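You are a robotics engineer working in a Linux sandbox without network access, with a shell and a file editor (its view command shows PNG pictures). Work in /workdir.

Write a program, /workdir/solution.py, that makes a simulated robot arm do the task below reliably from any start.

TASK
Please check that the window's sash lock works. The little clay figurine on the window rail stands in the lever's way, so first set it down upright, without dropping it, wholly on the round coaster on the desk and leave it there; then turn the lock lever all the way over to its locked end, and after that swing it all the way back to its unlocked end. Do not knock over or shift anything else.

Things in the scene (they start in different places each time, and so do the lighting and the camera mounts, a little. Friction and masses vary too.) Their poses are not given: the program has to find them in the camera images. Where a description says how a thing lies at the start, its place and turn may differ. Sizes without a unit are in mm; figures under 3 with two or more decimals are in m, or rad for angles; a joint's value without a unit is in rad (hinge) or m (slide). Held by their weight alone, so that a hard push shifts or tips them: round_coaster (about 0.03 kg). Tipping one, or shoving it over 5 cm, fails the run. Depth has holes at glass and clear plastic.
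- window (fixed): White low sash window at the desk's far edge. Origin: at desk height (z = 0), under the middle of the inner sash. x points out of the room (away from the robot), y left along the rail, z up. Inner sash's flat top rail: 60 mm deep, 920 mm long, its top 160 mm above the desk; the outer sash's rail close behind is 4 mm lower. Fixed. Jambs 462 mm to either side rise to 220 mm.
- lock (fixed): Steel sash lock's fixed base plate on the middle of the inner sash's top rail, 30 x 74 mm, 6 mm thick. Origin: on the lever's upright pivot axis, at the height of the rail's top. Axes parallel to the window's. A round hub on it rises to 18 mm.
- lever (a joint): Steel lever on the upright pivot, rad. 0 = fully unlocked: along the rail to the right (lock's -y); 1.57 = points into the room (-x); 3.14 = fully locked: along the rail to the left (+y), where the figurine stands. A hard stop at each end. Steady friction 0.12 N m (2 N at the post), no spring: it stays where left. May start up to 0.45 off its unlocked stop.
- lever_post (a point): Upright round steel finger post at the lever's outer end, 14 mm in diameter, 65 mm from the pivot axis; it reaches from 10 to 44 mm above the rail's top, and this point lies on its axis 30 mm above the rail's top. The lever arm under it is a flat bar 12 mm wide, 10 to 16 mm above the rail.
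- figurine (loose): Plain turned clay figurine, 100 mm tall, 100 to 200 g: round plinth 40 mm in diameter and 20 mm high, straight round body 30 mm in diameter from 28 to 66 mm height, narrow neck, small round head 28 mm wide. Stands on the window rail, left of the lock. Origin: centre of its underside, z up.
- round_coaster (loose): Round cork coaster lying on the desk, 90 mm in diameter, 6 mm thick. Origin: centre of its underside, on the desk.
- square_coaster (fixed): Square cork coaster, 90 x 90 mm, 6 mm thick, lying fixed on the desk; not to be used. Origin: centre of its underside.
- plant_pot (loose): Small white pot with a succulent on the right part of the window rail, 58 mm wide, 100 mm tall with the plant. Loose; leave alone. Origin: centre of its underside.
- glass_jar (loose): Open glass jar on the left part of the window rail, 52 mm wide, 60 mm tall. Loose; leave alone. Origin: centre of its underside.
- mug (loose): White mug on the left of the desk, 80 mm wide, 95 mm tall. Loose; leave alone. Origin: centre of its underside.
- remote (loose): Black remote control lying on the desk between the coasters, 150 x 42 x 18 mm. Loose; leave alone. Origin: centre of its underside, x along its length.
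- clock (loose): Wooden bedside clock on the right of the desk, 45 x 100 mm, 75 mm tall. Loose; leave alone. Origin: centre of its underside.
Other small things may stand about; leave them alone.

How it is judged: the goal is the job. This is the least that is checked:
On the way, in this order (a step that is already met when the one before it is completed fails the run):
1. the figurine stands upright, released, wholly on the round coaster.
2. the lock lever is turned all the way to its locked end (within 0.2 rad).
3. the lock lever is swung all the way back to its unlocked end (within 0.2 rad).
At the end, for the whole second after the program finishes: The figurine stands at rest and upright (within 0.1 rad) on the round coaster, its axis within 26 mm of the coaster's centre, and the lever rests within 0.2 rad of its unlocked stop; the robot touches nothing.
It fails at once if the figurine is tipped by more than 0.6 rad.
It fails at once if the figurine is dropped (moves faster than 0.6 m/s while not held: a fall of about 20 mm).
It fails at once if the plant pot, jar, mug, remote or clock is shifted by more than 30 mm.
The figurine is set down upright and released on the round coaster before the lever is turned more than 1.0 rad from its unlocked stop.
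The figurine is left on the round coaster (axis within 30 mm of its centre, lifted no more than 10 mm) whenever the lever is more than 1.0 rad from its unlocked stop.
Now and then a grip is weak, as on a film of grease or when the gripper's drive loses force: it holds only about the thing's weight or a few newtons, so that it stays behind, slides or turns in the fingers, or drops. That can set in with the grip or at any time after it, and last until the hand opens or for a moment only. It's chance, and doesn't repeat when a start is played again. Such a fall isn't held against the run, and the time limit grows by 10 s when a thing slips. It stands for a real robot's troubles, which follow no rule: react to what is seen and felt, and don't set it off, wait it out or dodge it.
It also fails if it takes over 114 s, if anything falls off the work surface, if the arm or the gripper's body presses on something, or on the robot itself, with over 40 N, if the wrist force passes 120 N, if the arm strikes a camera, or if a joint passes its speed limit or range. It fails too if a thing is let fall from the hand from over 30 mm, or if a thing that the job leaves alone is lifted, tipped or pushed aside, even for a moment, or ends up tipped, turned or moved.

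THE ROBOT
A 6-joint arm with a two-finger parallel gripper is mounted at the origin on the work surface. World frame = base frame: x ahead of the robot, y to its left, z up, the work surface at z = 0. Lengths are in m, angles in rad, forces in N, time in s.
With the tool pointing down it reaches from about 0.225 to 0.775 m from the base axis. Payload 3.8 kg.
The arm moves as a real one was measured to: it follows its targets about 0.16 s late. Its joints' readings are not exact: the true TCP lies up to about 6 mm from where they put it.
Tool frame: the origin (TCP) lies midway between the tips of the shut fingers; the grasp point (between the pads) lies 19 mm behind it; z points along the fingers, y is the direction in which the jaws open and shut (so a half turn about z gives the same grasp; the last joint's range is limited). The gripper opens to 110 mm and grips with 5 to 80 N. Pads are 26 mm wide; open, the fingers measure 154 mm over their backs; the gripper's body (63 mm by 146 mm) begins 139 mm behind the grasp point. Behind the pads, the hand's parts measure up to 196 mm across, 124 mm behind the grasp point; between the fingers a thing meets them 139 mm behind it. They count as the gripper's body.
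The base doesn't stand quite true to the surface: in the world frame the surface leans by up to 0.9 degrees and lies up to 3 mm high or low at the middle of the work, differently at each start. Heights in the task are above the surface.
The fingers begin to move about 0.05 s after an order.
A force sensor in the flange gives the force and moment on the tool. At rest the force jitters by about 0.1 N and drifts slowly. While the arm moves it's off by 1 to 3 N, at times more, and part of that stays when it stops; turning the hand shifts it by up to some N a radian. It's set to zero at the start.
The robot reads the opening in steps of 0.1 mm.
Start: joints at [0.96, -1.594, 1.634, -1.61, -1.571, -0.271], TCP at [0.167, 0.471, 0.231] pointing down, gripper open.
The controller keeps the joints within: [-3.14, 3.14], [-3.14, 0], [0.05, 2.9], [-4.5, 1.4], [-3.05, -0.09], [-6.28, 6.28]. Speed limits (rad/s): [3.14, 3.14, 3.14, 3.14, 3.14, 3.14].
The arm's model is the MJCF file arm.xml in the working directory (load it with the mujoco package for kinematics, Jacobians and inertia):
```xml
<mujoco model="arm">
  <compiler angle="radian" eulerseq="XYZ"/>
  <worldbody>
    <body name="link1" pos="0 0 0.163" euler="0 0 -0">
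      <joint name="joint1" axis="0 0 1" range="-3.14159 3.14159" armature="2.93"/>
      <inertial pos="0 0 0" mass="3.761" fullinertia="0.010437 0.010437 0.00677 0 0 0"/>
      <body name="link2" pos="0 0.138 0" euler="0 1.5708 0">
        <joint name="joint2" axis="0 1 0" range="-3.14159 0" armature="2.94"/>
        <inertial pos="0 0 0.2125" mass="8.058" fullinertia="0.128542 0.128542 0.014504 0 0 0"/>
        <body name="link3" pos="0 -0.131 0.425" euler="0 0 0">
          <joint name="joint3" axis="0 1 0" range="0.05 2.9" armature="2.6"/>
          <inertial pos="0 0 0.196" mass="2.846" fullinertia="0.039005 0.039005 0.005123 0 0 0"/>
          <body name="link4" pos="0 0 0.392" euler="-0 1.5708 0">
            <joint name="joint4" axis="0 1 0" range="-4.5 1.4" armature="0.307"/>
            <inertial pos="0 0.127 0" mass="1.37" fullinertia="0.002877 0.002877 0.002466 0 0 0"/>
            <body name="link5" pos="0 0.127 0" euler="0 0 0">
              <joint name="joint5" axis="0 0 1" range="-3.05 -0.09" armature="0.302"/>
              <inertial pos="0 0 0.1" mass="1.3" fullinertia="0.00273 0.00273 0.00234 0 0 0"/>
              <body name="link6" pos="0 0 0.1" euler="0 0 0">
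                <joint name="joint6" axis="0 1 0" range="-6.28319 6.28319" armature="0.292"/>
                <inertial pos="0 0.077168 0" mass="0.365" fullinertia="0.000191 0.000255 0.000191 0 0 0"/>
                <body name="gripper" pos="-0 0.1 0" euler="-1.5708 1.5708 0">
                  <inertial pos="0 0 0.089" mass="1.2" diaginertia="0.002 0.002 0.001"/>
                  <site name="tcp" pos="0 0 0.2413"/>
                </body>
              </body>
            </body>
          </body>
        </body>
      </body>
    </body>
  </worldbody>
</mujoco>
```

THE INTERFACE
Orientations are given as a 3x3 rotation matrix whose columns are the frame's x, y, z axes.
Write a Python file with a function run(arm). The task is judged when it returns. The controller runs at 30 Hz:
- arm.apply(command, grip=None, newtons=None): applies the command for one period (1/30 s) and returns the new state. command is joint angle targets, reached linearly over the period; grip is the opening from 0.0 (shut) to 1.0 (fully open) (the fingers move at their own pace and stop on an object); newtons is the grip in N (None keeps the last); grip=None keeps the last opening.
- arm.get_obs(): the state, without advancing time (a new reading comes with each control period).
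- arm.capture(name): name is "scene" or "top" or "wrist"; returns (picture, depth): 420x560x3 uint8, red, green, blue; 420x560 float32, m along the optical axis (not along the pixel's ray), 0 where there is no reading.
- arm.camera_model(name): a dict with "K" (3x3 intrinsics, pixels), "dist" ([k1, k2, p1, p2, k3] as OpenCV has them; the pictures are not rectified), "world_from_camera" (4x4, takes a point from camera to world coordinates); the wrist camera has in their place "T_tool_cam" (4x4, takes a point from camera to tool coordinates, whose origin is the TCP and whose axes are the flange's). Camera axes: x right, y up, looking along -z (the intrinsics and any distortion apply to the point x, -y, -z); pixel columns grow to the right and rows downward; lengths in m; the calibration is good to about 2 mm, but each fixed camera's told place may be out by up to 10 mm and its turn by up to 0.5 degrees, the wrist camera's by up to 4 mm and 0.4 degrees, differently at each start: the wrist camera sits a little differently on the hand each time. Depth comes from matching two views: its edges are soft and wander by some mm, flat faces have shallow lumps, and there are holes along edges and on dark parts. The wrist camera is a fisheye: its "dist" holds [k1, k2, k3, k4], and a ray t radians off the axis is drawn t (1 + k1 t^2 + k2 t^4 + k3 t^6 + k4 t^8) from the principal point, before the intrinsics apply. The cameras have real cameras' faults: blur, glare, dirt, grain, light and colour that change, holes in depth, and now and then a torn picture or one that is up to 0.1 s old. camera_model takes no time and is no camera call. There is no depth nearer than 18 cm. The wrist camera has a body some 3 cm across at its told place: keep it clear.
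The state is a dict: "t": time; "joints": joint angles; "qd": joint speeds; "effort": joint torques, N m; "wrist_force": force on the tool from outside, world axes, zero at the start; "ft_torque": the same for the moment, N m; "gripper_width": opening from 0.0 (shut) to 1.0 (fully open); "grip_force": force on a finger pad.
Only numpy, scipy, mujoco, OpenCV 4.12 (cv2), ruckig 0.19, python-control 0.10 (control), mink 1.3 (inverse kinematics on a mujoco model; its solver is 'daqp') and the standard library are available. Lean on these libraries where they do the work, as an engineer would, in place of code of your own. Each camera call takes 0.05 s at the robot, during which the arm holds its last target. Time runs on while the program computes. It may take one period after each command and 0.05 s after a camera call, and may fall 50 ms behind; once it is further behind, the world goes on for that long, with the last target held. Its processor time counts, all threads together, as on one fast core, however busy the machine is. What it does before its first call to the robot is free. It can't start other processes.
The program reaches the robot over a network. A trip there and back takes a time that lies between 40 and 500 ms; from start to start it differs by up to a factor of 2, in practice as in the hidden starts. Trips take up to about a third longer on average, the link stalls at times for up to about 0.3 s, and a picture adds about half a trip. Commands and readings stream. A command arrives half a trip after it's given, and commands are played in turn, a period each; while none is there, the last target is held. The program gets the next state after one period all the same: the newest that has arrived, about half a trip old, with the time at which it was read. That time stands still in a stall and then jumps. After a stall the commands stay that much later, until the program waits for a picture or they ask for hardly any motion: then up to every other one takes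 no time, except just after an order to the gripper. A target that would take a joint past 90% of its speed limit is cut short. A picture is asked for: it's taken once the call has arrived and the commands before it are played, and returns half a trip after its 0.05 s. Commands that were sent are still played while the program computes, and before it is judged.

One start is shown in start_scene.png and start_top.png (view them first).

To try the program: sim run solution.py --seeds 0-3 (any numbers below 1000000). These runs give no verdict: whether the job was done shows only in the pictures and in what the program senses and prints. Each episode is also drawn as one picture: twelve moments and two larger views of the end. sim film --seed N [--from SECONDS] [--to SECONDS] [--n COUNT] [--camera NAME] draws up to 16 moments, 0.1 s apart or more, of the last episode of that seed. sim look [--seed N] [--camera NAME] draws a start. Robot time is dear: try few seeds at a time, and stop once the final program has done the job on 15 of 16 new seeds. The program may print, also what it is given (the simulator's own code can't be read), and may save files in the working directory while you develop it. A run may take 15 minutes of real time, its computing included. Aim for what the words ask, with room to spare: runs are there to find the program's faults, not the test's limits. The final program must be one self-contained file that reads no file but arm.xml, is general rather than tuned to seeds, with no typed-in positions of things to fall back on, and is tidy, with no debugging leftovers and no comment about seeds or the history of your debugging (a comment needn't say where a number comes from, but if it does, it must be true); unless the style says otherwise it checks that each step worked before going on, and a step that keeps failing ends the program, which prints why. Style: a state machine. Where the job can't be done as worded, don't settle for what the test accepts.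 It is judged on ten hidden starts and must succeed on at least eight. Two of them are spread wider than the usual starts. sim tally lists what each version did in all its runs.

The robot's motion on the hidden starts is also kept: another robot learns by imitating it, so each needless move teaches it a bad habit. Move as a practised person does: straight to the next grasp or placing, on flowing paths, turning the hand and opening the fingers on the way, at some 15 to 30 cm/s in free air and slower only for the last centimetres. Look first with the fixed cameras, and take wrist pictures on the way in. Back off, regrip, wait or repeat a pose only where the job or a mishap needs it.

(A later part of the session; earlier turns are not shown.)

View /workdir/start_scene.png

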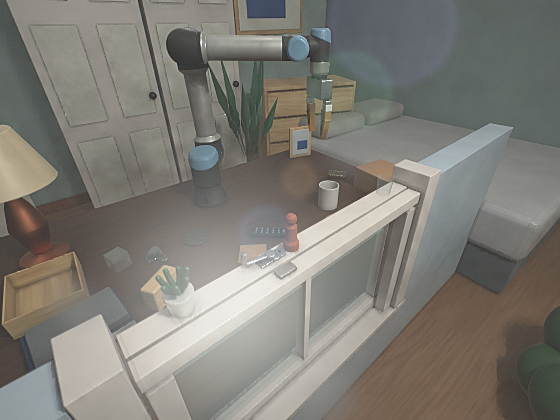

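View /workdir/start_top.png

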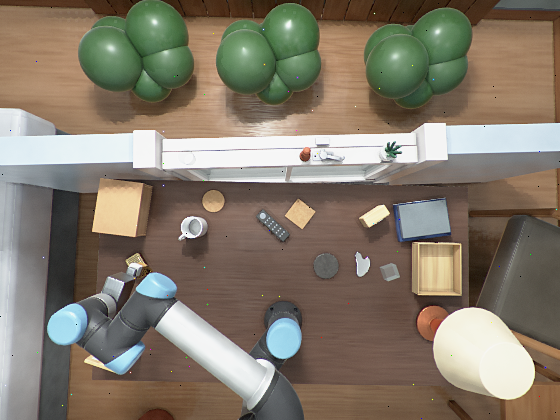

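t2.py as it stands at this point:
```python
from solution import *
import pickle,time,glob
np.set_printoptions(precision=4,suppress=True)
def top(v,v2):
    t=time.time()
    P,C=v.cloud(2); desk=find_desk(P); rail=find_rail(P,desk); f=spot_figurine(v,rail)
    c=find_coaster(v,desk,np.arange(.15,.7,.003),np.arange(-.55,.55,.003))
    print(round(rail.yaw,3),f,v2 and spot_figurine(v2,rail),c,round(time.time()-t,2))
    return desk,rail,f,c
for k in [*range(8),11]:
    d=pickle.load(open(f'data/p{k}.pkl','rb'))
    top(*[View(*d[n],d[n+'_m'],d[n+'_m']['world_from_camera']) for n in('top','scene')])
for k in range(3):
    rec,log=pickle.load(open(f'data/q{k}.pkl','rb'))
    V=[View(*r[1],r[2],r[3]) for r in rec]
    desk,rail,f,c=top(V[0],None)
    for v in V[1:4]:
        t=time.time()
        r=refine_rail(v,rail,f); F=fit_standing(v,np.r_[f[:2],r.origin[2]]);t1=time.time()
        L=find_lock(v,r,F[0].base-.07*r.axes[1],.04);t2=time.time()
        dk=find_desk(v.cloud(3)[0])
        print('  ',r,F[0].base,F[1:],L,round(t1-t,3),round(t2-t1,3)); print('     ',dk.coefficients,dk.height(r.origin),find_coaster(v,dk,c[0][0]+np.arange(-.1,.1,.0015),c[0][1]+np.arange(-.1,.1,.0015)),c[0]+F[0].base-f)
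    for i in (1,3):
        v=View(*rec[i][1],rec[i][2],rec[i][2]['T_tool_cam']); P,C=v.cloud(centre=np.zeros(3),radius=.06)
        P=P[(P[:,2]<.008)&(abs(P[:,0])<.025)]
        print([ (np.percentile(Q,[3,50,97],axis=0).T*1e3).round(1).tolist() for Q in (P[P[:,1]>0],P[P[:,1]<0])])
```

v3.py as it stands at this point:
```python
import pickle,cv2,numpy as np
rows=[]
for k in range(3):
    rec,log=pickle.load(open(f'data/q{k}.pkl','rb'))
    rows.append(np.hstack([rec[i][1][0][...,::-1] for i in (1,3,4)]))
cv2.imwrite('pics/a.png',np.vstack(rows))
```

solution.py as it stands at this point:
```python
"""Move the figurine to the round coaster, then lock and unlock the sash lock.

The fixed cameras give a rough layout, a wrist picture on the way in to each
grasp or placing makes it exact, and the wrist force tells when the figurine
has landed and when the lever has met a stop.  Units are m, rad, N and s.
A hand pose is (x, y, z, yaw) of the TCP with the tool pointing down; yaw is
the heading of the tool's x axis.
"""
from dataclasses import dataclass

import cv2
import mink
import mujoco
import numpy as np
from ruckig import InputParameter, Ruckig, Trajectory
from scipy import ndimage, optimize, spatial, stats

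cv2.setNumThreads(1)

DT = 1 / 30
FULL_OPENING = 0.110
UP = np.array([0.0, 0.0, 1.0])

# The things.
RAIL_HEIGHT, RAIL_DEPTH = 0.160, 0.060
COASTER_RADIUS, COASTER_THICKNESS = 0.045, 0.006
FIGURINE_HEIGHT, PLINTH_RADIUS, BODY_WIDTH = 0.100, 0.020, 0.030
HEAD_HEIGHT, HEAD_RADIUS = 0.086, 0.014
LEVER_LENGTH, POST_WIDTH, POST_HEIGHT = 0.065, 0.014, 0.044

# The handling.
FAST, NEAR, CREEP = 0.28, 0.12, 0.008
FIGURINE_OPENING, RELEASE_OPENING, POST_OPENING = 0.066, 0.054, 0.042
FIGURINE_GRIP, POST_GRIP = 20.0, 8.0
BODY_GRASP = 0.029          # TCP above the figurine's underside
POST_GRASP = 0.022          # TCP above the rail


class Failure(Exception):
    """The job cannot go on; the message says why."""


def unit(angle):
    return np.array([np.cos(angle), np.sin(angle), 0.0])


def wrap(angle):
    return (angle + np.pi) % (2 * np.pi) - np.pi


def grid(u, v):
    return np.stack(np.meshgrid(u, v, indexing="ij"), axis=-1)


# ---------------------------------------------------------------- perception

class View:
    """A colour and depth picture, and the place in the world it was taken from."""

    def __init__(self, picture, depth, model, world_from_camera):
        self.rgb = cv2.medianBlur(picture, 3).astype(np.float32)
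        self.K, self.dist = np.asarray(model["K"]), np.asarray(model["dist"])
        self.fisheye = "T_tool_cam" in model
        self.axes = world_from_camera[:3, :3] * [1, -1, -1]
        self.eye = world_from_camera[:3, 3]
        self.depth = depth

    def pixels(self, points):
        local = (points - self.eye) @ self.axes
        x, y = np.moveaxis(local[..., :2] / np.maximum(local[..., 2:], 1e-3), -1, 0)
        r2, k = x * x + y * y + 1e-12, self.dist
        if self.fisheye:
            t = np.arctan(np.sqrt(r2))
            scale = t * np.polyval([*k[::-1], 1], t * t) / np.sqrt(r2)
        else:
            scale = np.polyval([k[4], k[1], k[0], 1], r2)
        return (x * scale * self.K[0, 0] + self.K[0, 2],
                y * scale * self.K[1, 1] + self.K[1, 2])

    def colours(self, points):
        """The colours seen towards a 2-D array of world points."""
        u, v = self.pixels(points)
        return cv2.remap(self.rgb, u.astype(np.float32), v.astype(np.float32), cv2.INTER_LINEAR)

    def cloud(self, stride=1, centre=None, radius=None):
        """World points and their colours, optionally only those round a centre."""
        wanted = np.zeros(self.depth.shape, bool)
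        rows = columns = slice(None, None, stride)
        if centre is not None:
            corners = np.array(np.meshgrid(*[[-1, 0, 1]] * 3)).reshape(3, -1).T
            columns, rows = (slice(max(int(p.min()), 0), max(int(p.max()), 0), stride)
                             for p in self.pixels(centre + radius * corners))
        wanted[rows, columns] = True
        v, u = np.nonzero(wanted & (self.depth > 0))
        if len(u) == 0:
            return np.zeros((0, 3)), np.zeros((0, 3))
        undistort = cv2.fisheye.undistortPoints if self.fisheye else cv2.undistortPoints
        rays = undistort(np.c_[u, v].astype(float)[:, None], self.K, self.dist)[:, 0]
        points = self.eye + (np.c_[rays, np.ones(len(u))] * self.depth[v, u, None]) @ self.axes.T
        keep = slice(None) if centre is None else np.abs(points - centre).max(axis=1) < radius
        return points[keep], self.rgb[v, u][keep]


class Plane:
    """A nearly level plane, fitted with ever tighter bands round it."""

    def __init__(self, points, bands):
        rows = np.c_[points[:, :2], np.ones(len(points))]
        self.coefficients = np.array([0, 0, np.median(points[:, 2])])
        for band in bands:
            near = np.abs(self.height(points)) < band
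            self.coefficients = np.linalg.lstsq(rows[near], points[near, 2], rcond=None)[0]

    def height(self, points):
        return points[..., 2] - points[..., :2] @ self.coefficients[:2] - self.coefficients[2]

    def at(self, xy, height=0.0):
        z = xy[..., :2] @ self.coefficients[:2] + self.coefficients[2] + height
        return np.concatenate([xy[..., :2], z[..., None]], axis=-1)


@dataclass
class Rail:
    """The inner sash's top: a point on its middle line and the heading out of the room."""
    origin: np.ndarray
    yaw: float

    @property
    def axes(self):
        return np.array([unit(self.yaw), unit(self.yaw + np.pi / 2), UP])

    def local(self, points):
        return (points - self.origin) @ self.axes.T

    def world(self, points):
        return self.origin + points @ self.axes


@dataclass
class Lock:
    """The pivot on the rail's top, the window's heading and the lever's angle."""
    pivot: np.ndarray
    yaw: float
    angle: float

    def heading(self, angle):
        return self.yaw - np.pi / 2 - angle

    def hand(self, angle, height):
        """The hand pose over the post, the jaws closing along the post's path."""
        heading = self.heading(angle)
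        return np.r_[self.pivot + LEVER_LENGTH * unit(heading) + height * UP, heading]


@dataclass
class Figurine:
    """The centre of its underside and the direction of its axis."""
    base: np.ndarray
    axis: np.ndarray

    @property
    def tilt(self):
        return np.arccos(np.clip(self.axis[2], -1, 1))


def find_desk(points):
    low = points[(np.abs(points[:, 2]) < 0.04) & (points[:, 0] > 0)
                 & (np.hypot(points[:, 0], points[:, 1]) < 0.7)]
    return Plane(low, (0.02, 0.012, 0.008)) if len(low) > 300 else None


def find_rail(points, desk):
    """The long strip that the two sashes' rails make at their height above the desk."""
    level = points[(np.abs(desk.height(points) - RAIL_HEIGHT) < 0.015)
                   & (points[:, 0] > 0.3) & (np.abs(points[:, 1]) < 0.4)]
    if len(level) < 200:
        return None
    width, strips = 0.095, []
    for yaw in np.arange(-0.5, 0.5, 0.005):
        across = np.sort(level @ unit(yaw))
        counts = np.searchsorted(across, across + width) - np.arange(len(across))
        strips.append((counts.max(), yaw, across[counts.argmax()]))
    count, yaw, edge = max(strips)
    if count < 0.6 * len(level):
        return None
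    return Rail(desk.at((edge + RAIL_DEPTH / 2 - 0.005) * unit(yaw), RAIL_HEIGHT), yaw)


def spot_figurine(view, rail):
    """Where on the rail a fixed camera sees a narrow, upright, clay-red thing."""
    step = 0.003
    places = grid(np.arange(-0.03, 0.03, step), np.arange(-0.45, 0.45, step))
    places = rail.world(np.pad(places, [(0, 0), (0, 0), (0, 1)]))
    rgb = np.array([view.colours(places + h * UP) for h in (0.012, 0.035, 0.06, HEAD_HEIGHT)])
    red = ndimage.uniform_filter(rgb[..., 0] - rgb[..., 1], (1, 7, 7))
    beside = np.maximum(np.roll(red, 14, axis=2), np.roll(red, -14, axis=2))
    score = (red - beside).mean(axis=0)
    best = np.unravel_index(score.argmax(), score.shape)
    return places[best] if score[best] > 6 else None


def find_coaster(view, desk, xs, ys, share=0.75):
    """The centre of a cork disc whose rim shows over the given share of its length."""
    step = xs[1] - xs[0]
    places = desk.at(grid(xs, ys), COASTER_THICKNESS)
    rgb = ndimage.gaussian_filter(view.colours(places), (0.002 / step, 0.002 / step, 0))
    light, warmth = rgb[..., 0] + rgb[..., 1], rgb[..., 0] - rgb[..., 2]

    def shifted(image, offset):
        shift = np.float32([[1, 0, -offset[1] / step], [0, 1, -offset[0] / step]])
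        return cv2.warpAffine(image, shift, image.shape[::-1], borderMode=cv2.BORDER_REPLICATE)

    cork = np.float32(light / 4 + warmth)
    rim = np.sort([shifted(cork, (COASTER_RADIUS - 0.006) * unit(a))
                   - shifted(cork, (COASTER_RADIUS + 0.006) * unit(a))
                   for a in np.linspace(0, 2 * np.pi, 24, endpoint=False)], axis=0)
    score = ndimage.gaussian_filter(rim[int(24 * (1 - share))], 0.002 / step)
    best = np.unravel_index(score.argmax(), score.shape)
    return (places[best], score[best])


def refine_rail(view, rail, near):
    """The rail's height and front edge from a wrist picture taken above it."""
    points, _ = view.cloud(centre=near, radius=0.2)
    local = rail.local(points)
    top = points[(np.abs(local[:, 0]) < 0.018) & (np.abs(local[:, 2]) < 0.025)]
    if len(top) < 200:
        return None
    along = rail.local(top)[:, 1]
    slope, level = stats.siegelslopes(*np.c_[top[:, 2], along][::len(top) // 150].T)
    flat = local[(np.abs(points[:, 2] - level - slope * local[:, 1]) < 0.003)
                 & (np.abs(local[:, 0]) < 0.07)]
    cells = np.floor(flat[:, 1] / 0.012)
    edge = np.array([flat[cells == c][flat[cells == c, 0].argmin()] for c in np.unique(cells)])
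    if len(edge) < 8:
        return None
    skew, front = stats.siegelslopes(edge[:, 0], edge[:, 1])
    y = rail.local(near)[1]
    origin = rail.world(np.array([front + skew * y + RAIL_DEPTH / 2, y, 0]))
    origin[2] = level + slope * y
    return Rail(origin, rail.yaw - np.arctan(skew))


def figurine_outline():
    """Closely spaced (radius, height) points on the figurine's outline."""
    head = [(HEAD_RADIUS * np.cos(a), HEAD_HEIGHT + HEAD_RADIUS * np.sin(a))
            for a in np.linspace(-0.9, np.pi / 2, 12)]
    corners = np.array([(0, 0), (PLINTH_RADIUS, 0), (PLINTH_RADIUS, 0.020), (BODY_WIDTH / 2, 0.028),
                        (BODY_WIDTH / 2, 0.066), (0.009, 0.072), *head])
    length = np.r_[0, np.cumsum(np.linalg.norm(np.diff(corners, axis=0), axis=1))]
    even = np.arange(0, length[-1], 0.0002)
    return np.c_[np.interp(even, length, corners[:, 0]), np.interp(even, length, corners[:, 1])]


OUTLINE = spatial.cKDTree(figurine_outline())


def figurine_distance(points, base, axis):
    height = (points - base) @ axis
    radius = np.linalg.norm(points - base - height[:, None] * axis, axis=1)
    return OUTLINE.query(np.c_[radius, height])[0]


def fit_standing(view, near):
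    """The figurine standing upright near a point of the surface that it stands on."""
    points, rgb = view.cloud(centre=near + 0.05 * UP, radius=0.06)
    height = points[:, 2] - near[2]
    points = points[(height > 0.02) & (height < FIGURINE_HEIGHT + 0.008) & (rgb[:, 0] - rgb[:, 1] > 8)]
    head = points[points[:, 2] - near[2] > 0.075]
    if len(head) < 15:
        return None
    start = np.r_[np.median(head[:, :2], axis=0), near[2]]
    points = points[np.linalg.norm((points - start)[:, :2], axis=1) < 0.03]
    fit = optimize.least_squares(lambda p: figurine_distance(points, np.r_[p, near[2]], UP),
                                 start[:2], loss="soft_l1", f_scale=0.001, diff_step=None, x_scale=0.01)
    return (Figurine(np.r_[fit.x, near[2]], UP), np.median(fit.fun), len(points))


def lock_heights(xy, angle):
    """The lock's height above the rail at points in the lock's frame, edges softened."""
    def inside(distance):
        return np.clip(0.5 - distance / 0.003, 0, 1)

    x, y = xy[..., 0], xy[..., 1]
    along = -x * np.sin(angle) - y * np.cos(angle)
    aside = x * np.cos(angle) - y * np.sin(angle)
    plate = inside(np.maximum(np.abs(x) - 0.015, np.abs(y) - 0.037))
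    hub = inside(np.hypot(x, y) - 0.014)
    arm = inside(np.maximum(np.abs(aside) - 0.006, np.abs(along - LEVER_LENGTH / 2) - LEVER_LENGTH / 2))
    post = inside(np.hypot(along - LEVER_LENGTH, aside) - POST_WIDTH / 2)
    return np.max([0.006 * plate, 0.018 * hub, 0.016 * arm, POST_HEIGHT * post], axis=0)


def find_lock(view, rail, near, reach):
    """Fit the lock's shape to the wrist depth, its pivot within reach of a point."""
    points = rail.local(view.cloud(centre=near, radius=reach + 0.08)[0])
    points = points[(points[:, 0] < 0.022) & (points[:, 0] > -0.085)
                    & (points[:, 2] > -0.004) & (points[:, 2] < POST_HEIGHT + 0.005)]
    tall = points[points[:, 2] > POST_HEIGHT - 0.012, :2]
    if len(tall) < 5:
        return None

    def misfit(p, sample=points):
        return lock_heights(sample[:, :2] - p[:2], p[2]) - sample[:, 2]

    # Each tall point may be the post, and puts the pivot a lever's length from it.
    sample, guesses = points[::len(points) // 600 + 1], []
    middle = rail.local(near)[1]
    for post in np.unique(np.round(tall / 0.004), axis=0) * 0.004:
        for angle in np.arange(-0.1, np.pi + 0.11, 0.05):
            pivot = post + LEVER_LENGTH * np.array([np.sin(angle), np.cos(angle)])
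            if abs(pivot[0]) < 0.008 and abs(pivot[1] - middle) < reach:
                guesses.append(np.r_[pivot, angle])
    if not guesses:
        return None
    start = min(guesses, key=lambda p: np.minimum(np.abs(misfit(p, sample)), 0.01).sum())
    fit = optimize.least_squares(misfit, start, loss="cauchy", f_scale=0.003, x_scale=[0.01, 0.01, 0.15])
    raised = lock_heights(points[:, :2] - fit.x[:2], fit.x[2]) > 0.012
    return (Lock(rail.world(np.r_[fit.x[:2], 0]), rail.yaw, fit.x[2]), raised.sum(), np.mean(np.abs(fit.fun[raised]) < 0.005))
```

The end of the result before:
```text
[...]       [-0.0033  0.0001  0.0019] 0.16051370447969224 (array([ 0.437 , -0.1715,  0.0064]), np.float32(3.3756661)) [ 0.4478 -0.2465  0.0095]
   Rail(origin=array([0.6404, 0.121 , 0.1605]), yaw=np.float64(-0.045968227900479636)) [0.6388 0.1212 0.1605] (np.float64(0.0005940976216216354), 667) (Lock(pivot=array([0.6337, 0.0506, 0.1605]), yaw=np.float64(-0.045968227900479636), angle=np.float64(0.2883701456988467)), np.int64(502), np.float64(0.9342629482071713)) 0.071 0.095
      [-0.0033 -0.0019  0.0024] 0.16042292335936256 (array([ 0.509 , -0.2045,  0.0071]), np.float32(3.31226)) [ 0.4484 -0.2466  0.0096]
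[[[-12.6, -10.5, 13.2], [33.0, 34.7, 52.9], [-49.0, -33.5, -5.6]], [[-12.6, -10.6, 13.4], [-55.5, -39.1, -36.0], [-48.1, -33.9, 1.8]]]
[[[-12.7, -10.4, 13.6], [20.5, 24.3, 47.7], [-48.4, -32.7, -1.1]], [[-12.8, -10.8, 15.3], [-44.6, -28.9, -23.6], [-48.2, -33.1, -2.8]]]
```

```bash
cd /workdir; python - <<'E'
s=open('solution.py').read()
a=s.index('def find_coaster'); b=s.index('def refine_rail')
s=s[:a]+'''def rim_contrast(view, desk, xs, ys):
    """For each place on the desk, how much corkier it is inside a coaster's rim than outside.

    Returns the places and one layer for each of 24 directions, NaN where the rim is hidden.
    """
    step = xs[1] - xs[0]
    places = desk.at(grid(xs, ys), COASTER_THICKNESS)
    cork = view.colours(places) @ np.float32([1.25, 0.25, -1.0])
    cork = ndimage.gaussian_filter(cork, 0.002 / step)
    if view.fisheye:
        cork[view.hidden(places)] = np.nan

    def shifted(offset):
        return ndimage.shift(cork, -np.round(offset[:2] / step), order=0, mode="nearest")

    return places, np.array([shifted((COASTER_RADIUS - 0.005) * unit(a))
                             - shifted((COASTER_RADIUS + 0.005) * unit(a))
                             for a in np.linspace(0, 2 * np.pi, 24, endpoint=False)])


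def spot_coaster(view, desk):
    """The cork disc whose rim is evenly clear all round; a square's fades at the corners."""
    places, rim = rim_contrast(view, desk, np.arange(0.1, 0.72, 0.003), np.arange(-0.6, 0.6, 0.003))
    rim = np.sort(rim, axis=0)
    weakest, strongest = rim[1:4].mean(axis=0), rim[-8:].mean(axis=0)
    score = ndimage.gaussian_filter(weakest - 0.3 * strongest, 0.7)
    best = np.unravel_index(score.argmax(), score.shape)
    s2=score.copy(); s2[max(best[0]-10,0):best[0]+10,max(best[1]-10,0):best[1]+10]=-99; print('coaster',score[best],s2.max()) #DBG
    return places[best] if score[best] > 2 else None


def refine_coaster(view, desk, near):
    """The coaster's centre from the part of its rim that the wrist camera sees."""
    span = np.arange(-0.075, 0.0751, 0.0015)
    places, rim = rim_contrast(view, desk, near[0] + span, near[1] + span)
    seen = np.isfinite(rim).sum(axis=0)
    score = np.nansum(np.sqrt(np.maximum(rim, 0)), axis=0) / np.maximum(seen, 8)
    score[np.linalg.norm((places - near)[..., :2], axis=-1) > 0.022] = 0
    score = ndimage.gaussian_filter(score, 1.5)
    best = np.unravel_index(score.argmax(), score.shape)
    print('refine',score[best],seen[best],(places[best]-near).round(4)) #DBG
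    return places[best] if score[best] > 3.5 and seen[best] >= 8 else None


'''+s[b:]
s=s.replace('''    def cloud(self, stride''','''    def hidden(self, points):
        """Which of a 2-D array of world points the depth does not show to be in plain sight."""
        u, v = self.pixels(points)
        filled = cv2.medianBlur(self.depth, 3)
        seen = cv2.remap(filled, u.astype(np.float32), v.astype(np.float32), cv2.INTER_NEAREST)
        return seen < (points - self.eye) @ self.axes[:, 2] - 0.012

    def cloud(self, stride''')
s=s.replace("front + skew * y + RAIL_DEPTH / 2, y","front + skew * y + RAIL_DEPTH / 2 - EDGE_HOLE, y").replace("edge + RAIL_DEPTH / 2 - 0.005","edge + RAIL_DEPTH / 2 - EDGE_HOLE")
s=s.replace("# The handling.","EDGE_HOLE = 0.005           # depth is missing this far in from the rail's front edge\n\n# The handling.")
s=s.replace("abs(pivot[0]) < 0.008","abs(pivot[0]) < 0.010")
s=s.replace('''loss="soft_l1", f_scale=0.001, diff_step=None, x_scale=0.01)
    return (Figurine(np.r_[fit.x, near[2]], UP), np.median(fit.fun), len(points))''','''loss="soft_l1", f_scale=0.001, x_scale=0.01)
    return Figurine(np.r_[fit.x, near[2]], UP) if np.median(fit.fun) < 0.002 else None''')
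s=s.replace('''    return (Lock(rail.world(np.r_[fit.x[:2], 0]), rail.yaw, fit.x[2]), raised.sum(), np.mean(np.abs(fit.fun[raised]) < 0.005))
''','''    if raised.sum() < 60 or np.mean(np.abs(fit.fun[raised]) < 0.005) < 0.65:
        return None
    return Lock(rail.world(np.r_[fit.x[:2], 0]), rail.yaw, fit.x[2])
''')
s+='''

def hand_clearance(points, pose, opening):
    """The least distance from the points to boxes round the fingers, body and camera."""
    half = opening / 2
    boxes = np.array([[[-0.015, -half - 0.022, 0.0], [0.015, half + 0.022, 0.143]],
                      [[-0.025, -half - 0.043, 0.120], [0.025, half + 0.043, 0.160]],
                      [[-0.032, -0.073, 0.158], [0.032, 0.073, 0.245]],
                      [[-0.090, -0.030, 0.198], [-0.030, 0.024, 0.245]]])
    local = (points - pose[:3]) @ np.array([unit(pose[3]), unit(pose[3] - np.pi / 2), UP]).T
    outside = np.maximum(boxes[:, :1] - local, local - boxes[:, 1:])
    return np.linalg.norm(np.maximum(outside, 0), axis=-1).min(initial=1.0)


# -------------------------------------------------------------------- motion

def profile(distance, speed, acceleration=0.8, jerk=5.0):
    """The share of a jerk-limited move that is done after each period."""
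    request, move = InputParameter(1), Trajectory(1)
    request.target_position = [distance]
    request.max_velocity, request.max_acceleration, request.max_jerk = [speed], [acceleration], [jerk]
    Ruckig(1).calculate(request, move)
    times = np.minimum(np.arange(1, move.duration / DT + 1) * DT, move.duration)
    return np.array([move.at_time(t)[0][0] for t in times]) / distance


def blend(start, legs):
    """Poses along (goal, speed, overlap) legs; each next leg sets in overlap short of the goal."""
    parts, begin, previous = [], 0, np.asarray(start)
    for goal, speed, overlap in legs:
        change = np.asarray(goal) - previous
        distance = max(np.linalg.norm(change[:3]), 0.15 * np.abs(change[3:]).max(initial=0), 1e-5)
        shares = profile(distance, speed)
        parts.append((begin, shares, change))
        begin += np.argmax((1 - shares) * distance <= overlap + 1e-9) + 1
        previous = previous + change
    count = max(begin + len(shares) for begin, shares, _ in parts)
    return start + sum(np.outer(np.r_[np.zeros(begin), shares, np.ones(count - begin - len(shares))], change)
                       for begin, shares, change in parts)


class Robot:
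    """Drives the arm by hand poses and takes its pictures."""

    def __init__(self, arm):
        model = mujoco.MjModel.from_xml_path("arm.xml")
        self.commanded, self.measured = mink.Configuration(model), mink.Configuration(model)
        self.task = mink.FrameTask("tcp", "site", position_cost=1.0, orientation_cost=1.0)
        self.limits = [mink.ConfigurationLimit(model),
                       mink.VelocityLimit(model, {f"joint{i}": 2.5 for i in range(1, 7)})]
        self.arm = arm
        self.obs = arm.get_obs()
        self.commanded.update(self.obs["joints"])
        tool = self.tool()
        self.pose = np.r_[tool[:3, 3], np.arctan2(tool[1, 0], tool[0, 0])]
        self.opening, self.newtons = FULL_OPENING, FIGURINE_GRIP
        self.camera_shift = None

    @property
    def width(self):
        return self.obs["gripper_width"] * FULL_OPENING

    @property
    def force(self):
        return self.obs["wrist_force"]

    def tool(self):
        self.measured.update(self.obs["joints"])
        return self.measured.get_transform_frame_to_world("tcp", "site").as_matrix()

    def step(self, pose):
        target = np.eye(4)
        target[:3] = np.c_[unit(pose[3]), unit(pose[3] - np.pi / 2), -UP, pose[:3]]
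        self.task.set_target(mink.SE3.from_matrix(target))
        for _ in range(2):
            velocity = mink.solve_ik(self.commanded, [self.task], DT / 2, "daqp",
                                     damping=1e-6, limits=self.limits)
            self.commanded.integrate_inplace(velocity, DT / 2)
        self.pose = np.array(pose)
        self.obs = self.arm.apply(self.commanded.q, grip=self.opening / FULL_OPENING, newtons=self.newtons)

    def follow(self, path, until=None):
        """Play the poses; True if the condition ended that early."""
        for pose in path:
            self.step(pose)
            if until is not None and until():
                return True
        return False

    def move(self, *legs, until=None):
        return self.follow(blend(self.pose, legs), until)

    def wait(self, seconds, until=None):
        return self.follow([self.pose] * round(seconds / DT), until)

    def grip(self, newtons):
        """Shut the fingers until they press on something, and return the width there."""
        self.opening, self.newtons = 0.0, newtons
        start, widths = self.width, []

        def stopped():
            if not widths or self.obs["t"] > widths[-1][0]:
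                widths.append((self.obs["t"], self.width))
            last = [width for _, width in widths[-3:]]
            return len(last) == 3 and np.ptp(last) < 0.0004 and last[-1] < start - 0.005

        self.wait(2.5, stopped)
        return self.width

    def look(self, name):
        if name == "wrist":
            self.wait(0.2)          # the arm trails its targets, and a picture may be a little old
        picture, depth = self.arm.capture(name)
        model = self.arm.camera_model(name)
        self.obs = self.arm.get_obs()
        if name != "wrist":
            return View(picture, depth, model, model["world_from_camera"])
        mount = np.array(model["T_tool_cam"])
        if self.camera_shift is None:
            self.camera_shift = sideways_error(View(picture, depth, model, mount))
        mount[1, 3] -= self.camera_shift
        return View(picture, depth, model, self.tool() @ mount)


def sideways_error(view):
    """How far off centre the two open fingers appear, in a view placed in the tool frame."""
    points, _ = view.cloud(centre=np.zeros(3), radius=0.07)
    tips = points[(np.abs(points[:, 0] + 0.01) < 0.007) & (points[:, 2] > -0.04) & (points[:, 2] < -0.01), 1]
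    left, right = tips[tips > 0.02], tips[tips < -0.02]
    if min(len(left), len(right)) < 8:
        return 0.0
    return np.clip((np.median(left) + np.median(right)) / 2, -0.005, 0.005)
'''
open('solution.py','w').write(s)
E
cat > t2.py <<'E'
from solution import *
import pickle,time,glob
np.set_printoptions(precision=4,suppress=True)
def top(v,v2):
    t=time.time()
    P,C=v.cloud(2); desk=find_desk(P); rail=find_rail(P,desk); f=spot_figurine(v,rail)
    c=spot_coaster(v,desk)
    print(round(rail.yaw,3),f,c,round(time.time()-t,2))
    return desk,rail,f,c
for k in [*range(8),11]:
    d=pickle.load(open(f'data/p{k}.pkl','rb'))
    top(*[View(*d[n],d[n+'_m'],d[n+'_m']['world_from_camera']) for n in('top','scene')])
for k in range(3):
    rec,log=pickle.load(open(f'data/q{k}.pkl','rb'))
    V=[View(*r[1],r[2],r[3]) for r in rec]
    desk,rail,f,c=top(V[0],None)
    for i in (1,2,3):
        v=V[i];dk=find_desk(v.cloud(3)[0]); refine_coaster(v,dk,c)
        print(sideways_error(View(*rec[i][1],rec[i][2],rec[i][2]['T_tool_cam'])))
E
python t2.py
```

```text
coaster 23.46346 -0.4410495
-0.06 [0.6185 0.1041 0.167 ] [0.367  0.258  0.0142] 0.16
coaster 13.862885 -0.38040522
0.015 [0.6015 0.003  0.1645] [ 0.43   -0.216   0.0087] 0.12
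coaster 31.940382 -0.53959924
0.06 [0.6019 0.0812 0.1529] [0.469  0.261  0.0017] 0.12
coaster -0.38913214 -0.44196114
-0.08 [0.6437 0.1591 0.1656] None 0.12
coaster 14.109799 -0.27217442
-0.065 [0.6456 0.0301 0.1548] [ 0.424  -0.27    0.0038] 0.12
coaster 10.451386 -0.1621234
-0.015 [0.6197 0.0717 0.1625] [0.433  0.204  0.0085] 0.12
coaster 28.783138 0.0
-0.04 [0.6175 0.0624 0.158 ] [ 0.403  -0.24    0.0015] 0.12
coaster 13.648977 -0.37803108
-0.04 [0.6249 0.2002 0.1658] [0.46   0.222  0.0122] 0.12
coaster 9.5238285 -0.076844856
-0.07 [0.6058 0.1801 0.1607] [ 0.406  -0.09    0.0067] 0.12
coaster 21.437971 -0.18920372
0.04 [0.6024 0.0751 0.1603] [0.379  0.189  0.0069] 0.14
refine 8.491936531248381 24 [ 0.      0.0075 -0.0003]
0.0010476617601740644
refine 7.887717821764046 24 [-0.0015  0.009  -0.0004]
0.0011562044885811591
refine 8.367330395014971 24 [ 0.      0.009  -0.0012]
0.0005540343958925897
coaster 23.894289 -0.6306916
-0.055 [ 0.6347 -0.059   0.1575] [ 0.436  -0.207   0.0042] 0.12
refine 0.0 0 [-0.075  -0.075   0.0049]
0.002066654544996091
refine 0.007650421732780918 2 [ 0.015  -0.015   0.0045]
0.0024247920294047445
refine 8.077271569069245 23 [ 0.0015 -0.0015  0.0032]
0.0013569525487131147
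coaster 20.357187 0.0
-0.055 [0.6434 0.1208 0.1511] [ 0.454  -0.246   0.0002] 0.12
refine 0.026703545103367657 4 [0.009  0.0195 0.0063]
-0.002107692494248293
refine 0.06977437572019526 4 [0.0075 0.018  0.0061]
-0.0014179425082832195
refine 0.0 0 [-0.075  -0.075   0.0075]
-0.0015512020807076973
```

```bash
cd /workdir; cat > t3.py <<'E'
from solution import *
import pickle
np.set_printoptions(precision=1,suppress=True,linewidth=200)
d=pickle.load(open(f'data/p3.pkl','rb'));n='top'
v=View(*d[n],d[n+'_m'],d[n+'_m']['world_from_camera']);P,C=v.cloud(2); desk=find_desk(P)
pl=desk.at(grid(np.arange(.3,.56,.002),np.arange(-.3,.4,.002)),.006)
rgb=v.colours(pl)
ims=[rgb[...,::-1]]+[np.repeat(cv2.normalize(ndimage.gaussian_filter(rgb@np.float32(w),1),None,0,400,cv2.NORM_MINMAX)[...,None],3,2) for w in ([1.25,.25,-1],[1,0,-1],[1,1,0])]
cv2.imwrite('pics/a.png',cv2.resize(np.vstack(ims),None,fx=3,fy=3))
E
python t3.py
```

View /workdir/pics/a.png

```text
[ WARN:0@0.874] global loadsave.cpp:1063 imwrite_ Unsupported depth image for selected encoder is fallbacked to CV_8U.
```

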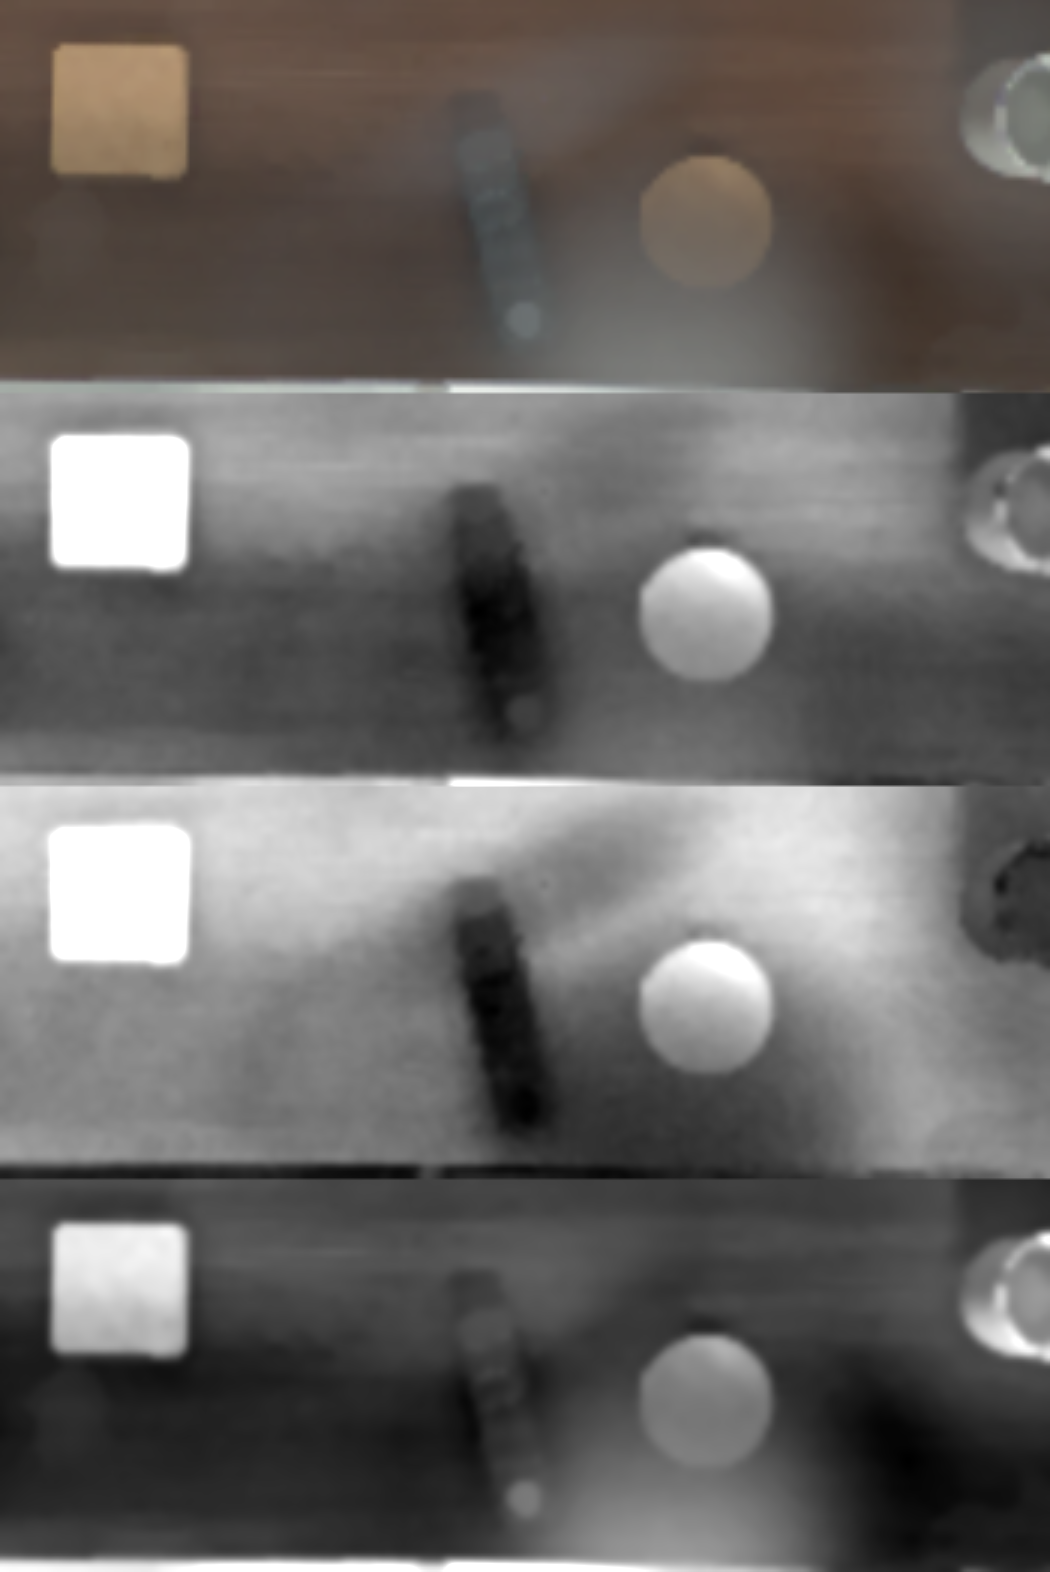

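```bash
cd /workdir; python - <<'E'
s=open('solution.py').read()
a=s.index('def rim_contrast'); b=s.index('def refine_rail')
s=s[:a]+'''def find_coaster(view, desk, near, reach, step):
    """The round cork coaster within reach of a point: where the colour edges face one centre.

    Only the edges' directions count, so glare and shade matter little, and a
    square scores about half of what a disc does.
    """
    span = np.arange(-1, 1, step / (reach + 0.05)) * (reach + 0.05)
    places = desk.at(grid(near[0] + span, near[1] + span), COASTER_THICKNESS)
    cork = view.colours(places) @ np.float32([1.1, 0.1, -1.0])
    slope = np.array([ndimage.gaussian_filter(cork, max(0.002 / step, 1), order) for order in ((1, 0), (0, 1))])
    slope /= np.hypot(np.hypot(*slope), 400 * step)
    seen = ~view.hidden(places) if view.fisheye else np.ones(cork.shape, bool)

    half = round(0.05 / step)
    offsets = grid(*[np.arange(-half, half + 1) * step] * 2)
    radius = np.linalg.norm(offsets, axis=-1) + 1e-9
    ring = np.exp(-0.5 * ((radius - COASTER_RADIUS) / 0.0015) ** 2)
    ring /= ring.sum()
    share = cv2.filter2D(np.float32(seen), -1, ring)
    score = sum(cv2.filter2D(slope[i] * seen, -1, -ring * offsets[..., i] / radius) for i in (0, 1))
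    score = score / np.maximum(share, 0.4) * (np.linalg.norm((places - near)[..., :2], axis=-1) < reach)
    best = np.unravel_index(score.argmax(), score.shape)
    s2=score.copy(); s2[max(best[0]-10,0):best[0]+10,max(best[1]-10,0):best[1]+10]=-99; print('coaster',score[best].round(2),s2.max().round(2),share[best].round(2),(places[best]-near).round(4)) #DBG
    return places[best] if score[best] > 0.72 else None


'''+s[b:]
open('solution.py','w').write(s)
E
sed -i 's/spot_coaster(v,desk)/find_coaster(v,desk,np.array([.2,0,0]),.6,.003)/; s/refine_coaster(v,dk,c)/find_coaster(v,dk,c,.025,.001)/' t2.py; python t2.py
```

```text
coaster 0.98 0.63 1.0 [0.169  0.259  0.0143]
-0.06 [0.6185 0.1041 0.167 ] [0.369  0.259  0.0143] 0.1
coaster 0.99 0.68 1.0 [ 0.232  -0.218   0.0087]
0.015 [0.6015 0.003  0.1645] [ 0.432  -0.218   0.0087] 0.07
coaster 1.0 0.76 1.0 [0.268  0.262  0.0018]
0.06 [0.6019 0.0812 0.1529] [0.468  0.262  0.0018] 0.07
coaster 0.96 0.81 1.0 [0.247  0.169  0.0137]
-0.08 [0.6437 0.1591 0.1656] [0.447  0.169  0.0137] 0.08
coaster 0.99 0.81 1.0 [ 0.223  -0.269   0.0038]
-0.065 [0.6456 0.0301 0.1548] [ 0.423  -0.269   0.0038] 0.08
coaster 0.98 0.67 1.0 [0.232  0.205  0.0085]
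-0.015 [0.6197 0.0717 0.1625] [0.432  0.205  0.0085] 0.08
coaster 0.99 0.78 1.0 [ 0.202  -0.242   0.0014]
-0.04 [0.6175 0.0624 0.158 ] [ 0.402  -0.242   0.0014] 0.08
coaster 0.99 0.7 1.0 [0.259  0.223  0.0122]
-0.04 [0.6249 0.2002 0.1658] [0.459  0.223  0.0122] 0.08
coaster 0.98 0.67 1.0 [ 0.205  -0.092   0.0067]
-0.07 [0.6058 0.1801 0.1607] [ 0.405  -0.092   0.0067] 0.07
coaster 0.99 0.69 1.0 [0.178  0.187  0.0069]
0.04 [0.6024 0.0751 0.1603] [0.378  0.187  0.0069] 0.11
coaster 0.99 0.3 1.0 [-0.      0.01   -0.0004]
0.0010476617601740644
coaster 0.99 0.33 1.0 [-0.001   0.011  -0.0004]
0.0011562044885811591
coaster 0.99 0.43 1.0 [-0.      0.012  -0.0013]
0.0005540343958925897
coaster 0.99 0.75 1.0 [ 0.235  -0.209   0.0041]
-0.055 [ 0.6347 -0.059   0.1575] [ 0.435  -0.209   0.0041] 0.07
coaster 0.14 0.04 0.08 [-0.007   0.024   0.0048]
0.002066654544996091
coaster 0.2 0.14 0.12 [-0.006   0.024   0.0048]
0.0024247920294047445
coaster 1.0 0.26 1.0 [0.001  0.001  0.0032]
0.0013569525487131147
coaster 0.98 0.63 1.0 [ 0.253  -0.245   0.0002]
-0.055 [0.6434 0.1208 0.1511] [ 0.453  -0.245   0.0002] 0.07
coaster 0.02 0.02 0.01 [-0.002   0.004   0.0063]
-0.002107692494248293
coaster 0.0 0.0 0.0 [ 0.008  -0.022   0.0061]
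-0.0014179425082832195
coaster 0.0 0.0 0.0 [ 0.023 -0.009  0.007]
-0.0015512020807076973
```

```bash
cd /workdir; python - <<'E'
s=open('solution.py').read()
s=s.replace('''    slope = np.array([ndimage.gaussian_filter(cork, max(0.002 / step, 1), order) for order in ((1, 0), (0, 1))])
    slope /= np.hypot(np.hypot(*slope), 400 * step)
    seen = ~view.hidden(places) if view.fisheye else np.ones(cork.shape, bool)
''','''    rise = [ndimage.gaussian_filter(cork, max(0.002 / step, 1), order) for order in ((1, 0), (0, 1))]
    seen = np.float32(~view.hidden(places) if view.fisheye else np.ones(cork.shape))
    facing = np.arctan2(rise[1], rise[0])
    clearness = seen * np.hypot(*rise) / np.hypot(np.hypot(*rise), 400 * step)
''').replace('''    share = cv2.filter2D(np.float32(seen), -1, ring)
    score = sum(cv2.filter2D(slope[i] * seen, -1, -ring * offsets[..., i] / radius) for i in (0, 1))
''','''    inward = np.arctan2(-offsets[..., 1], -offsets[..., 0])
    share = cv2.filter2D(seen, -1, ring)
    score = sum(cv2.filter2D(clearness * wave(k * facing), -1, ring * wave(k * inward)) / 2
                for k in (1, 5) for wave in (np.cos, np.sin))
''').replace("score[best] > 0.72","score[best] > 0.65")
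s=s.replace('''        """Play the poses; True if the condition ended that early."""
        for pose in path:
            self.step(pose)
            if until is not None and until():
                return True
''','''        """Play the poses; if the condition comes true, brake and return True."""
        for pose in path:
            stride = pose - self.pose
            self.step(pose)
            if until is not None and until():
                periods = int(np.linalg.norm(stride[:3]) / (BRAKING * DT * DT))
                for share in np.linspace(1, 0, periods + 2)[1:-1]:
                    self.step(self.pose + share * stride)
                return True
''').replace("FIGURINE_OPENING, RELEASE","BRAKING = 1.5\nFIGURINE_OPENING, RELEASE",1)
s+='''

# ------------------------------------------------------------- state machine

class Job:
    """Each state does one step, checks it, and returns the state to go to next."""

    def __init__(self, robot):
        self.robot = robot

    def run(self):
        visits = Counter()
        state, trouble = self.survey, None
        while state is not None:
            visits[state] += 1
            if visits[state] > MOST_TRIES:
                raise Failure(f"'{state.__name__}' keeps failing: {self.trouble}")
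            state = state()

    def retry(self, state, trouble):
        print(f"{self.robot.obs['t']:.1f} s: {trouble}")
        self.trouble = trouble
        return state

    def survey(self):
        top = self.robot.look("top")
        self.clutter, _ = top.cloud(stride=2)
        self.desk = find_desk(self.clutter)
        self.rail = self.desk and find_rail(self.clutter, self.desk)
        if self.rail is None:
            return self.retry(self.survey, "the window rail is not to be seen")
        self.coaster = find_coaster(top, self.desk, np.zeros(2), 0.7, 0.003)
        if self.coaster is None:
            return self.retry(self.survey, "the round coaster is not to be seen")
        place = spot_figurine(top, self.rail)
        if place is None:
            place = spot_figurine(self.robot.look("scene"), self.rail)
        if place is None:
            return self.retry(self.survey, "the figurine is not to be seen on the rail")
        self.figurine = Figurine(place, UP)
        return self.approach_figurine

    def approach_figurine(self):
        robot, base = self.robot, self.figurine.base
        robot.opening = FIGURINE_OPENING
        robot.move((np.r_[base + (FIGURINE_HEIGHT + 0.04) * UP, self.rail.yaw - np.pi / 2], FAST, 0))
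        view = robot.look("wrist")
        rail = refine_rail(view, self.rail, base)
        figurine = rail and fit_standing(view, np.r_[base[:2], rail.origin[2]])
        if figurine is None:
            return self.retry(self.approach_figurine, "the wrist camera does not find the figurine")
        self.rail, self.figurine = rail, figurine
        self.lock = find_lock(view, rail, figurine.base - 0.08 * rail.axes[1], 0.05)
        return self.grasp_figurine

    def grasp_figurine(self):
        robot, base = self.robot, self.figurine.base
        yaw = self.rail.yaw - np.pi / 2
        robot.move((np.r_[base[:2], robot.pose[2], yaw], NEAR, 0.01),
                   (np.r_[base + BODY_GRASP * UP, yaw], 0.16, 0))
        width = robot.grip(FIGURINE_GRIP)
        if abs(width - BODY_WIDTH) > 0.004:
            raise Failure(f"grip width {width}")
        return self.carry

    def roomy_yaw(self, tcp, opening):
        """The hand's yaw at a place: the least turn from the present one that leaves room."""
        points = self.clutter[(self.desk.height(self.clutter) > 0.025)
                              & (np.linalg.norm((self.clutter - tcp)[:, :2], axis=1) < 0.16)]

        def cost(yaw):
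            room = hand_clearance(points, np.r_[tcp, yaw], opening)
            return abs(yaw - self.robot.pose[3]) + 200 * max(0.035 - room, 0)

        return min(self.robot.pose[3] + np.linspace(-np.pi / 2, np.pi / 2, 13), key=cost)

    def carry(self):
        robot = self.robot
        landed = self.coaster + BODY_GRASP * UP
        yaw = self.roomy_yaw(landed, RELEASE_OPENING)
        lifted = robot.pose + np.r_[0.10 * UP, 0]
        lost = robot.move((lifted, 0.2, 0.035),
                          (np.r_[landed[:2], lifted[2] - 0.03, yaw], FAST, 0.07),
                          (np.r_[landed + 0.065 * UP, yaw], FAST, 0),
                          until=lambda: robot.width < 0.02)
        if lost:
            robot.look("wrist"); robot.look("top"); robot.look("scene")
            raise Failure("lost")
        return self.set_down

    def set_down(self):
        robot = self.robot
        view = robot.look("wrist")
        self.desk = find_desk(view.cloud(stride=3)[0]) or self.desk
        coaster = find_coaster(view, self.desk, self.coaster, 0.035, 0.001)
        self.coaster = self.desk.at(self.coaster, COASTER_THICKNESS) if coaster is None else coaster
        landed, yaw = self.coaster + BODY_GRASP * UP, robot.pose[3]
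        robot.move((np.r_[landed + 0.004 * UP, yaw], NEAR, 0.001), (np.r_[landed - 0.003 * UP, yaw], CREEP, 0))
        robot.wait(0.5)
        robot.opening = RELEASE_OPENING
        robot.wait(0.2)
        robot.look("wrist")
        return self.approach_lever

    def approach_lever(self):
        robot = self.robot
        hover = self.lock.hand(self.lock.angle, POST_HEIGHT + 0.03)
        robot.move((np.r_[robot.pose[:2], hover[2] + 0.01, robot.pose[3]], FAST, 0.07), (hover, FAST, 0))
        self.lock = find_lock(robot.look("wrist"), self.rail, self.lock.pivot, 0.03)
        print(self.lock)
        robot.opening = POST_OPENING
        robot.move((self.lock.hand(self.lock.angle, POST_GRASP), NEAR, 0))
        print(robot.grip(POST_GRIP))
        a = self.lock.angle
        for end, sign in ((np.pi, 1), (0, -1)):
            arc = blend([a * LEVER_LENGTH], [([(end - sign * 0.06) * LEVER_LENGTH], 0.11, 0.001), ([(end + sign * 0.05) * LEVER_LENGTH], CREEP, 0)])[:, 0] / LEVER_LENGTH
            robot.follow([self.lock.hand(x, POST_GRASP) for x in arc])
            a = arc[-1]
            robot.wait(0.5)
        robot.opening = POST_OPENING
        robot.wait(0.3)
        robot.move((robot.pose + np.r_[0.06 * UP, 0], 0.2, 0))
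        print(find_lock(robot.look("wrist"), self.rail, self.lock.pivot, 0.03))


def run(arm):
    try:
        Job(Robot(arm)).run()
    except Failure as failure:
        print("Stopped:", failure)
'''
s=s.replace("from dataclasses","from collections import Counter\nfrom dataclasses").replace("# The handling.\n","# The handling.\nMOST_TRIES = 4\n")
open('solution.py','w').write(s)
E
python t2.py | grep coaster | cut -c1-24 | paste - - - -
cat > devtail.py <<'E'

import pickle,os,traceback
np.set_printoptions(precision=4,suppress=True,linewidth=200)
_run=run; LOG=[]; REC=[]; EV=[]
_step=Robot.step
def step(self,pose):
    _step(self,pose); o=self.obs
    LOG.append((o['t'],np.array(pose),o['joints'],o['wrist_force'],o['ft_torque'],self.width,o['grip_force'],self.opening))
Robot.step=step
_look=Robot.look
def look(self,name):
    v=_look(self,name); REC.append((name,self.obs['t'],v.__dict__,self.tool())); return v
Robot.look=look
def _wrap(n,f):
    def g(self,*a):
        EV.append((n,self.robot.obs['t'])); return f(self,*a)
    g.__name__=n; return g
for n,f in list(vars(Job).items()):
    if callable(f) and f.__code__.co_argcount==1 and n not in('run',): setattr(Job,n,_wrap(n,f))
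def run(arm):
    try: _run(arm)
    except Exception: traceback.print_exc()
    k=0
    while True:
        try: f=open(f'data/r{k}.pkl','xb'); break
        except FileExistsError: k+=1
    print('rec',k,' '.join(f'{n}@{t:.1f}' for n,t in EV))
    for r in REC: r[2]['rgb']=r[2]['rgb'].astype('u1')
    pickle.dump((LOG,REC,EV),f); f.close()
E
cat > go.sh <<'E'
cat solution.py devtail.py $2 > dev.py; sim run dev.py --seeds $1
E
sh go.sh 0-2
```

```text
coaster 0.86 0.34 1.0 [0	coaster 0.93 0.42 1.0 [ 	coaster 0.98 0.43 1.0 [0	coaster 0.89 0.56 1.0 [0
coaster 0.93 0.47 1.0 [ 	coaster 0.82 0.42 1.0 [0	coaster 0.96 0.45 1.0 [ 	coaster 0.94 0.39 1.0 [0
coaster 0.9 0.4 1.0 [ 0.	coaster 0.94 0.41 1.0 [0	coaster 0.96 0.21 1.0 [-	coaster 0.96 0.25 1.0 [-
coaster 0.94 0.31 1.0 [-	coaster 0.95 0.41 1.0 [ 	coaster 0.08 0.05 0.05 [	coaster 0.13 0.12 0.09 [
coaster 0.98 0.22 1.0 [0	coaster 0.87 0.42 1.0 [ 	coaster 0.01 0.01 0.01 [	coaster 0.01 0.0 0.15 [0
coaster 0.0 0.0 0.0 [ 0.			
seed 0: ran (1.72 s, 0.07 s of it while the program computed)
  peaks (forces smoothed over 0.04 s; joint_speed as a share of its limit): {'wrist_N': 0.03, 'joint_speed': 0.0}
  printed:
    Traceback (most recent call last):
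      File "/workdir/dev.py", line 629, in run
        try: _run(arm)
             ~~~~^^^^^
      File "/workdir/dev.py", line 606, in run
        Job(Robot(arm)).run()
        ~~~~~~~~~~~~~~~~~~~^^
      File "/workdir/dev.py", line 496, in run
        state = state()
      File "/workdir/dev.py", line 624, in g
        EV.append((n,self.robot.obs['t'])); return f(self,*a)
                                                   ~^^^^^^^^^
      File "/workdir/dev.py", line 510, in survey
        self.coaster = find_coaster(top, self.desk, np.zeros(2), 0.7, 0.003)
                       ~~~~~~~~~~~~^^^^^^^^^^^^^^^^^^^^^^^^^^^^^^^^^^^^^^^^^
      File "/workdir/dev.py", line 237, in find_coaster
        score = score / np.maximum(share, 0.4) * (np.linalg.norm((places - near)[..., :2], axis=-1) < reach)
                                                                  ~~~~~~~^~~~~~
    ValueError: operands could not be broadcast together with shapes (500,500,3) (2,) 
    rec 2 survey@0.0
seed 1: ran (1.87 s, 0.09 s of it while the program computed)
  peaks (forces smoothed over 0.04 s; joint_speed as a share of its limit): {'wrist_N': 0.02, 'joint_speed': 0.0}
  printed:
    Traceback (most recent call last):
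      File "/workdir/dev.py", line 629, in run
        try: _run(arm)
             ~~~~^^^^^
      File "/workdir/dev.py", line 606, in run
        Job(Robot(arm)).run()
        ~~~~~~~~~~~~~~~~~~~^^
      File "/workdir/dev.py", line 496, in run
        state = state()
      File "/workdir/dev.py", line 624, in g
        EV.append((n,self.robot.obs['t'])); return f(self,*a)
                                                   ~^^^^^^^^^
      File "/workdir/dev.py", line 510, in survey
        self.coaster = find_coaster(top, self.desk, np.zeros(2), 0.7, 0.003)
                       ~~~~~~~~~~~~^^^^^^^^^^^^^^^^^^^^^^^^^^^^^^^^^^^^^^^^^
      File "/workdir/dev.py", line 237, in find_coaster
        score = score / np.maximum(share, 0.4) * (np.linalg.norm((places - near)[..., :2], axis=-1) < reach)
                                                                  ~~~~~~~^~~~~~
    ValueError: operands could not be broadcast together with shapes (500,500,3) (2,) 
    rec 1 survey@0.0
seed 2: ran (1.69 s, 0.08 s of it while the program computed)
  peaks (forces smoothed over 0.04 s; joint_speed as a share of its limit): {'wrist_N': 0.04, 'joint_speed': 0.0}
  printed:
    Traceback (most recent call last):
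      File "/workdir/dev.py", line 629, in run
        try: _run(arm)
             ~~~~^^^^^
      File "/workdir/dev.py", line 606, in run
        Job(Robot(arm)).run()
        ~~~~~~~~~~~~~~~~~~~^^
      File "/workdir/dev.py", line 496, in run
        state = state()
      File "/workdir/dev.py", line 624, in g
        EV.append((n,self.robot.obs['t'])); return f(self,*a)
                                                   ~^^^^^^^^^
      File "/workdir/dev.py", line 510, in survey
        self.coaster = find_coaster(top, self.desk, np.zeros(2), 0.7, 0.003)
                       ~~~~~~~~~~~~^^^^^^^^^^^^^^^^^^^^^^^^^^^^^^^^^^^^^^^^^
      File "/workdir/dev.py", line 237, in find_coaster
        score = score / np.maximum(share, 0.4) * (np.linalg.norm((places - near)[..., :2], axis=-1) < reach)
                                                                  ~~~~~~~^~~~~~
    ValueError: operands could not be broadcast together with shapes (500,500,3) (2,) 
    rec 0 survey@0.0
3 run
```

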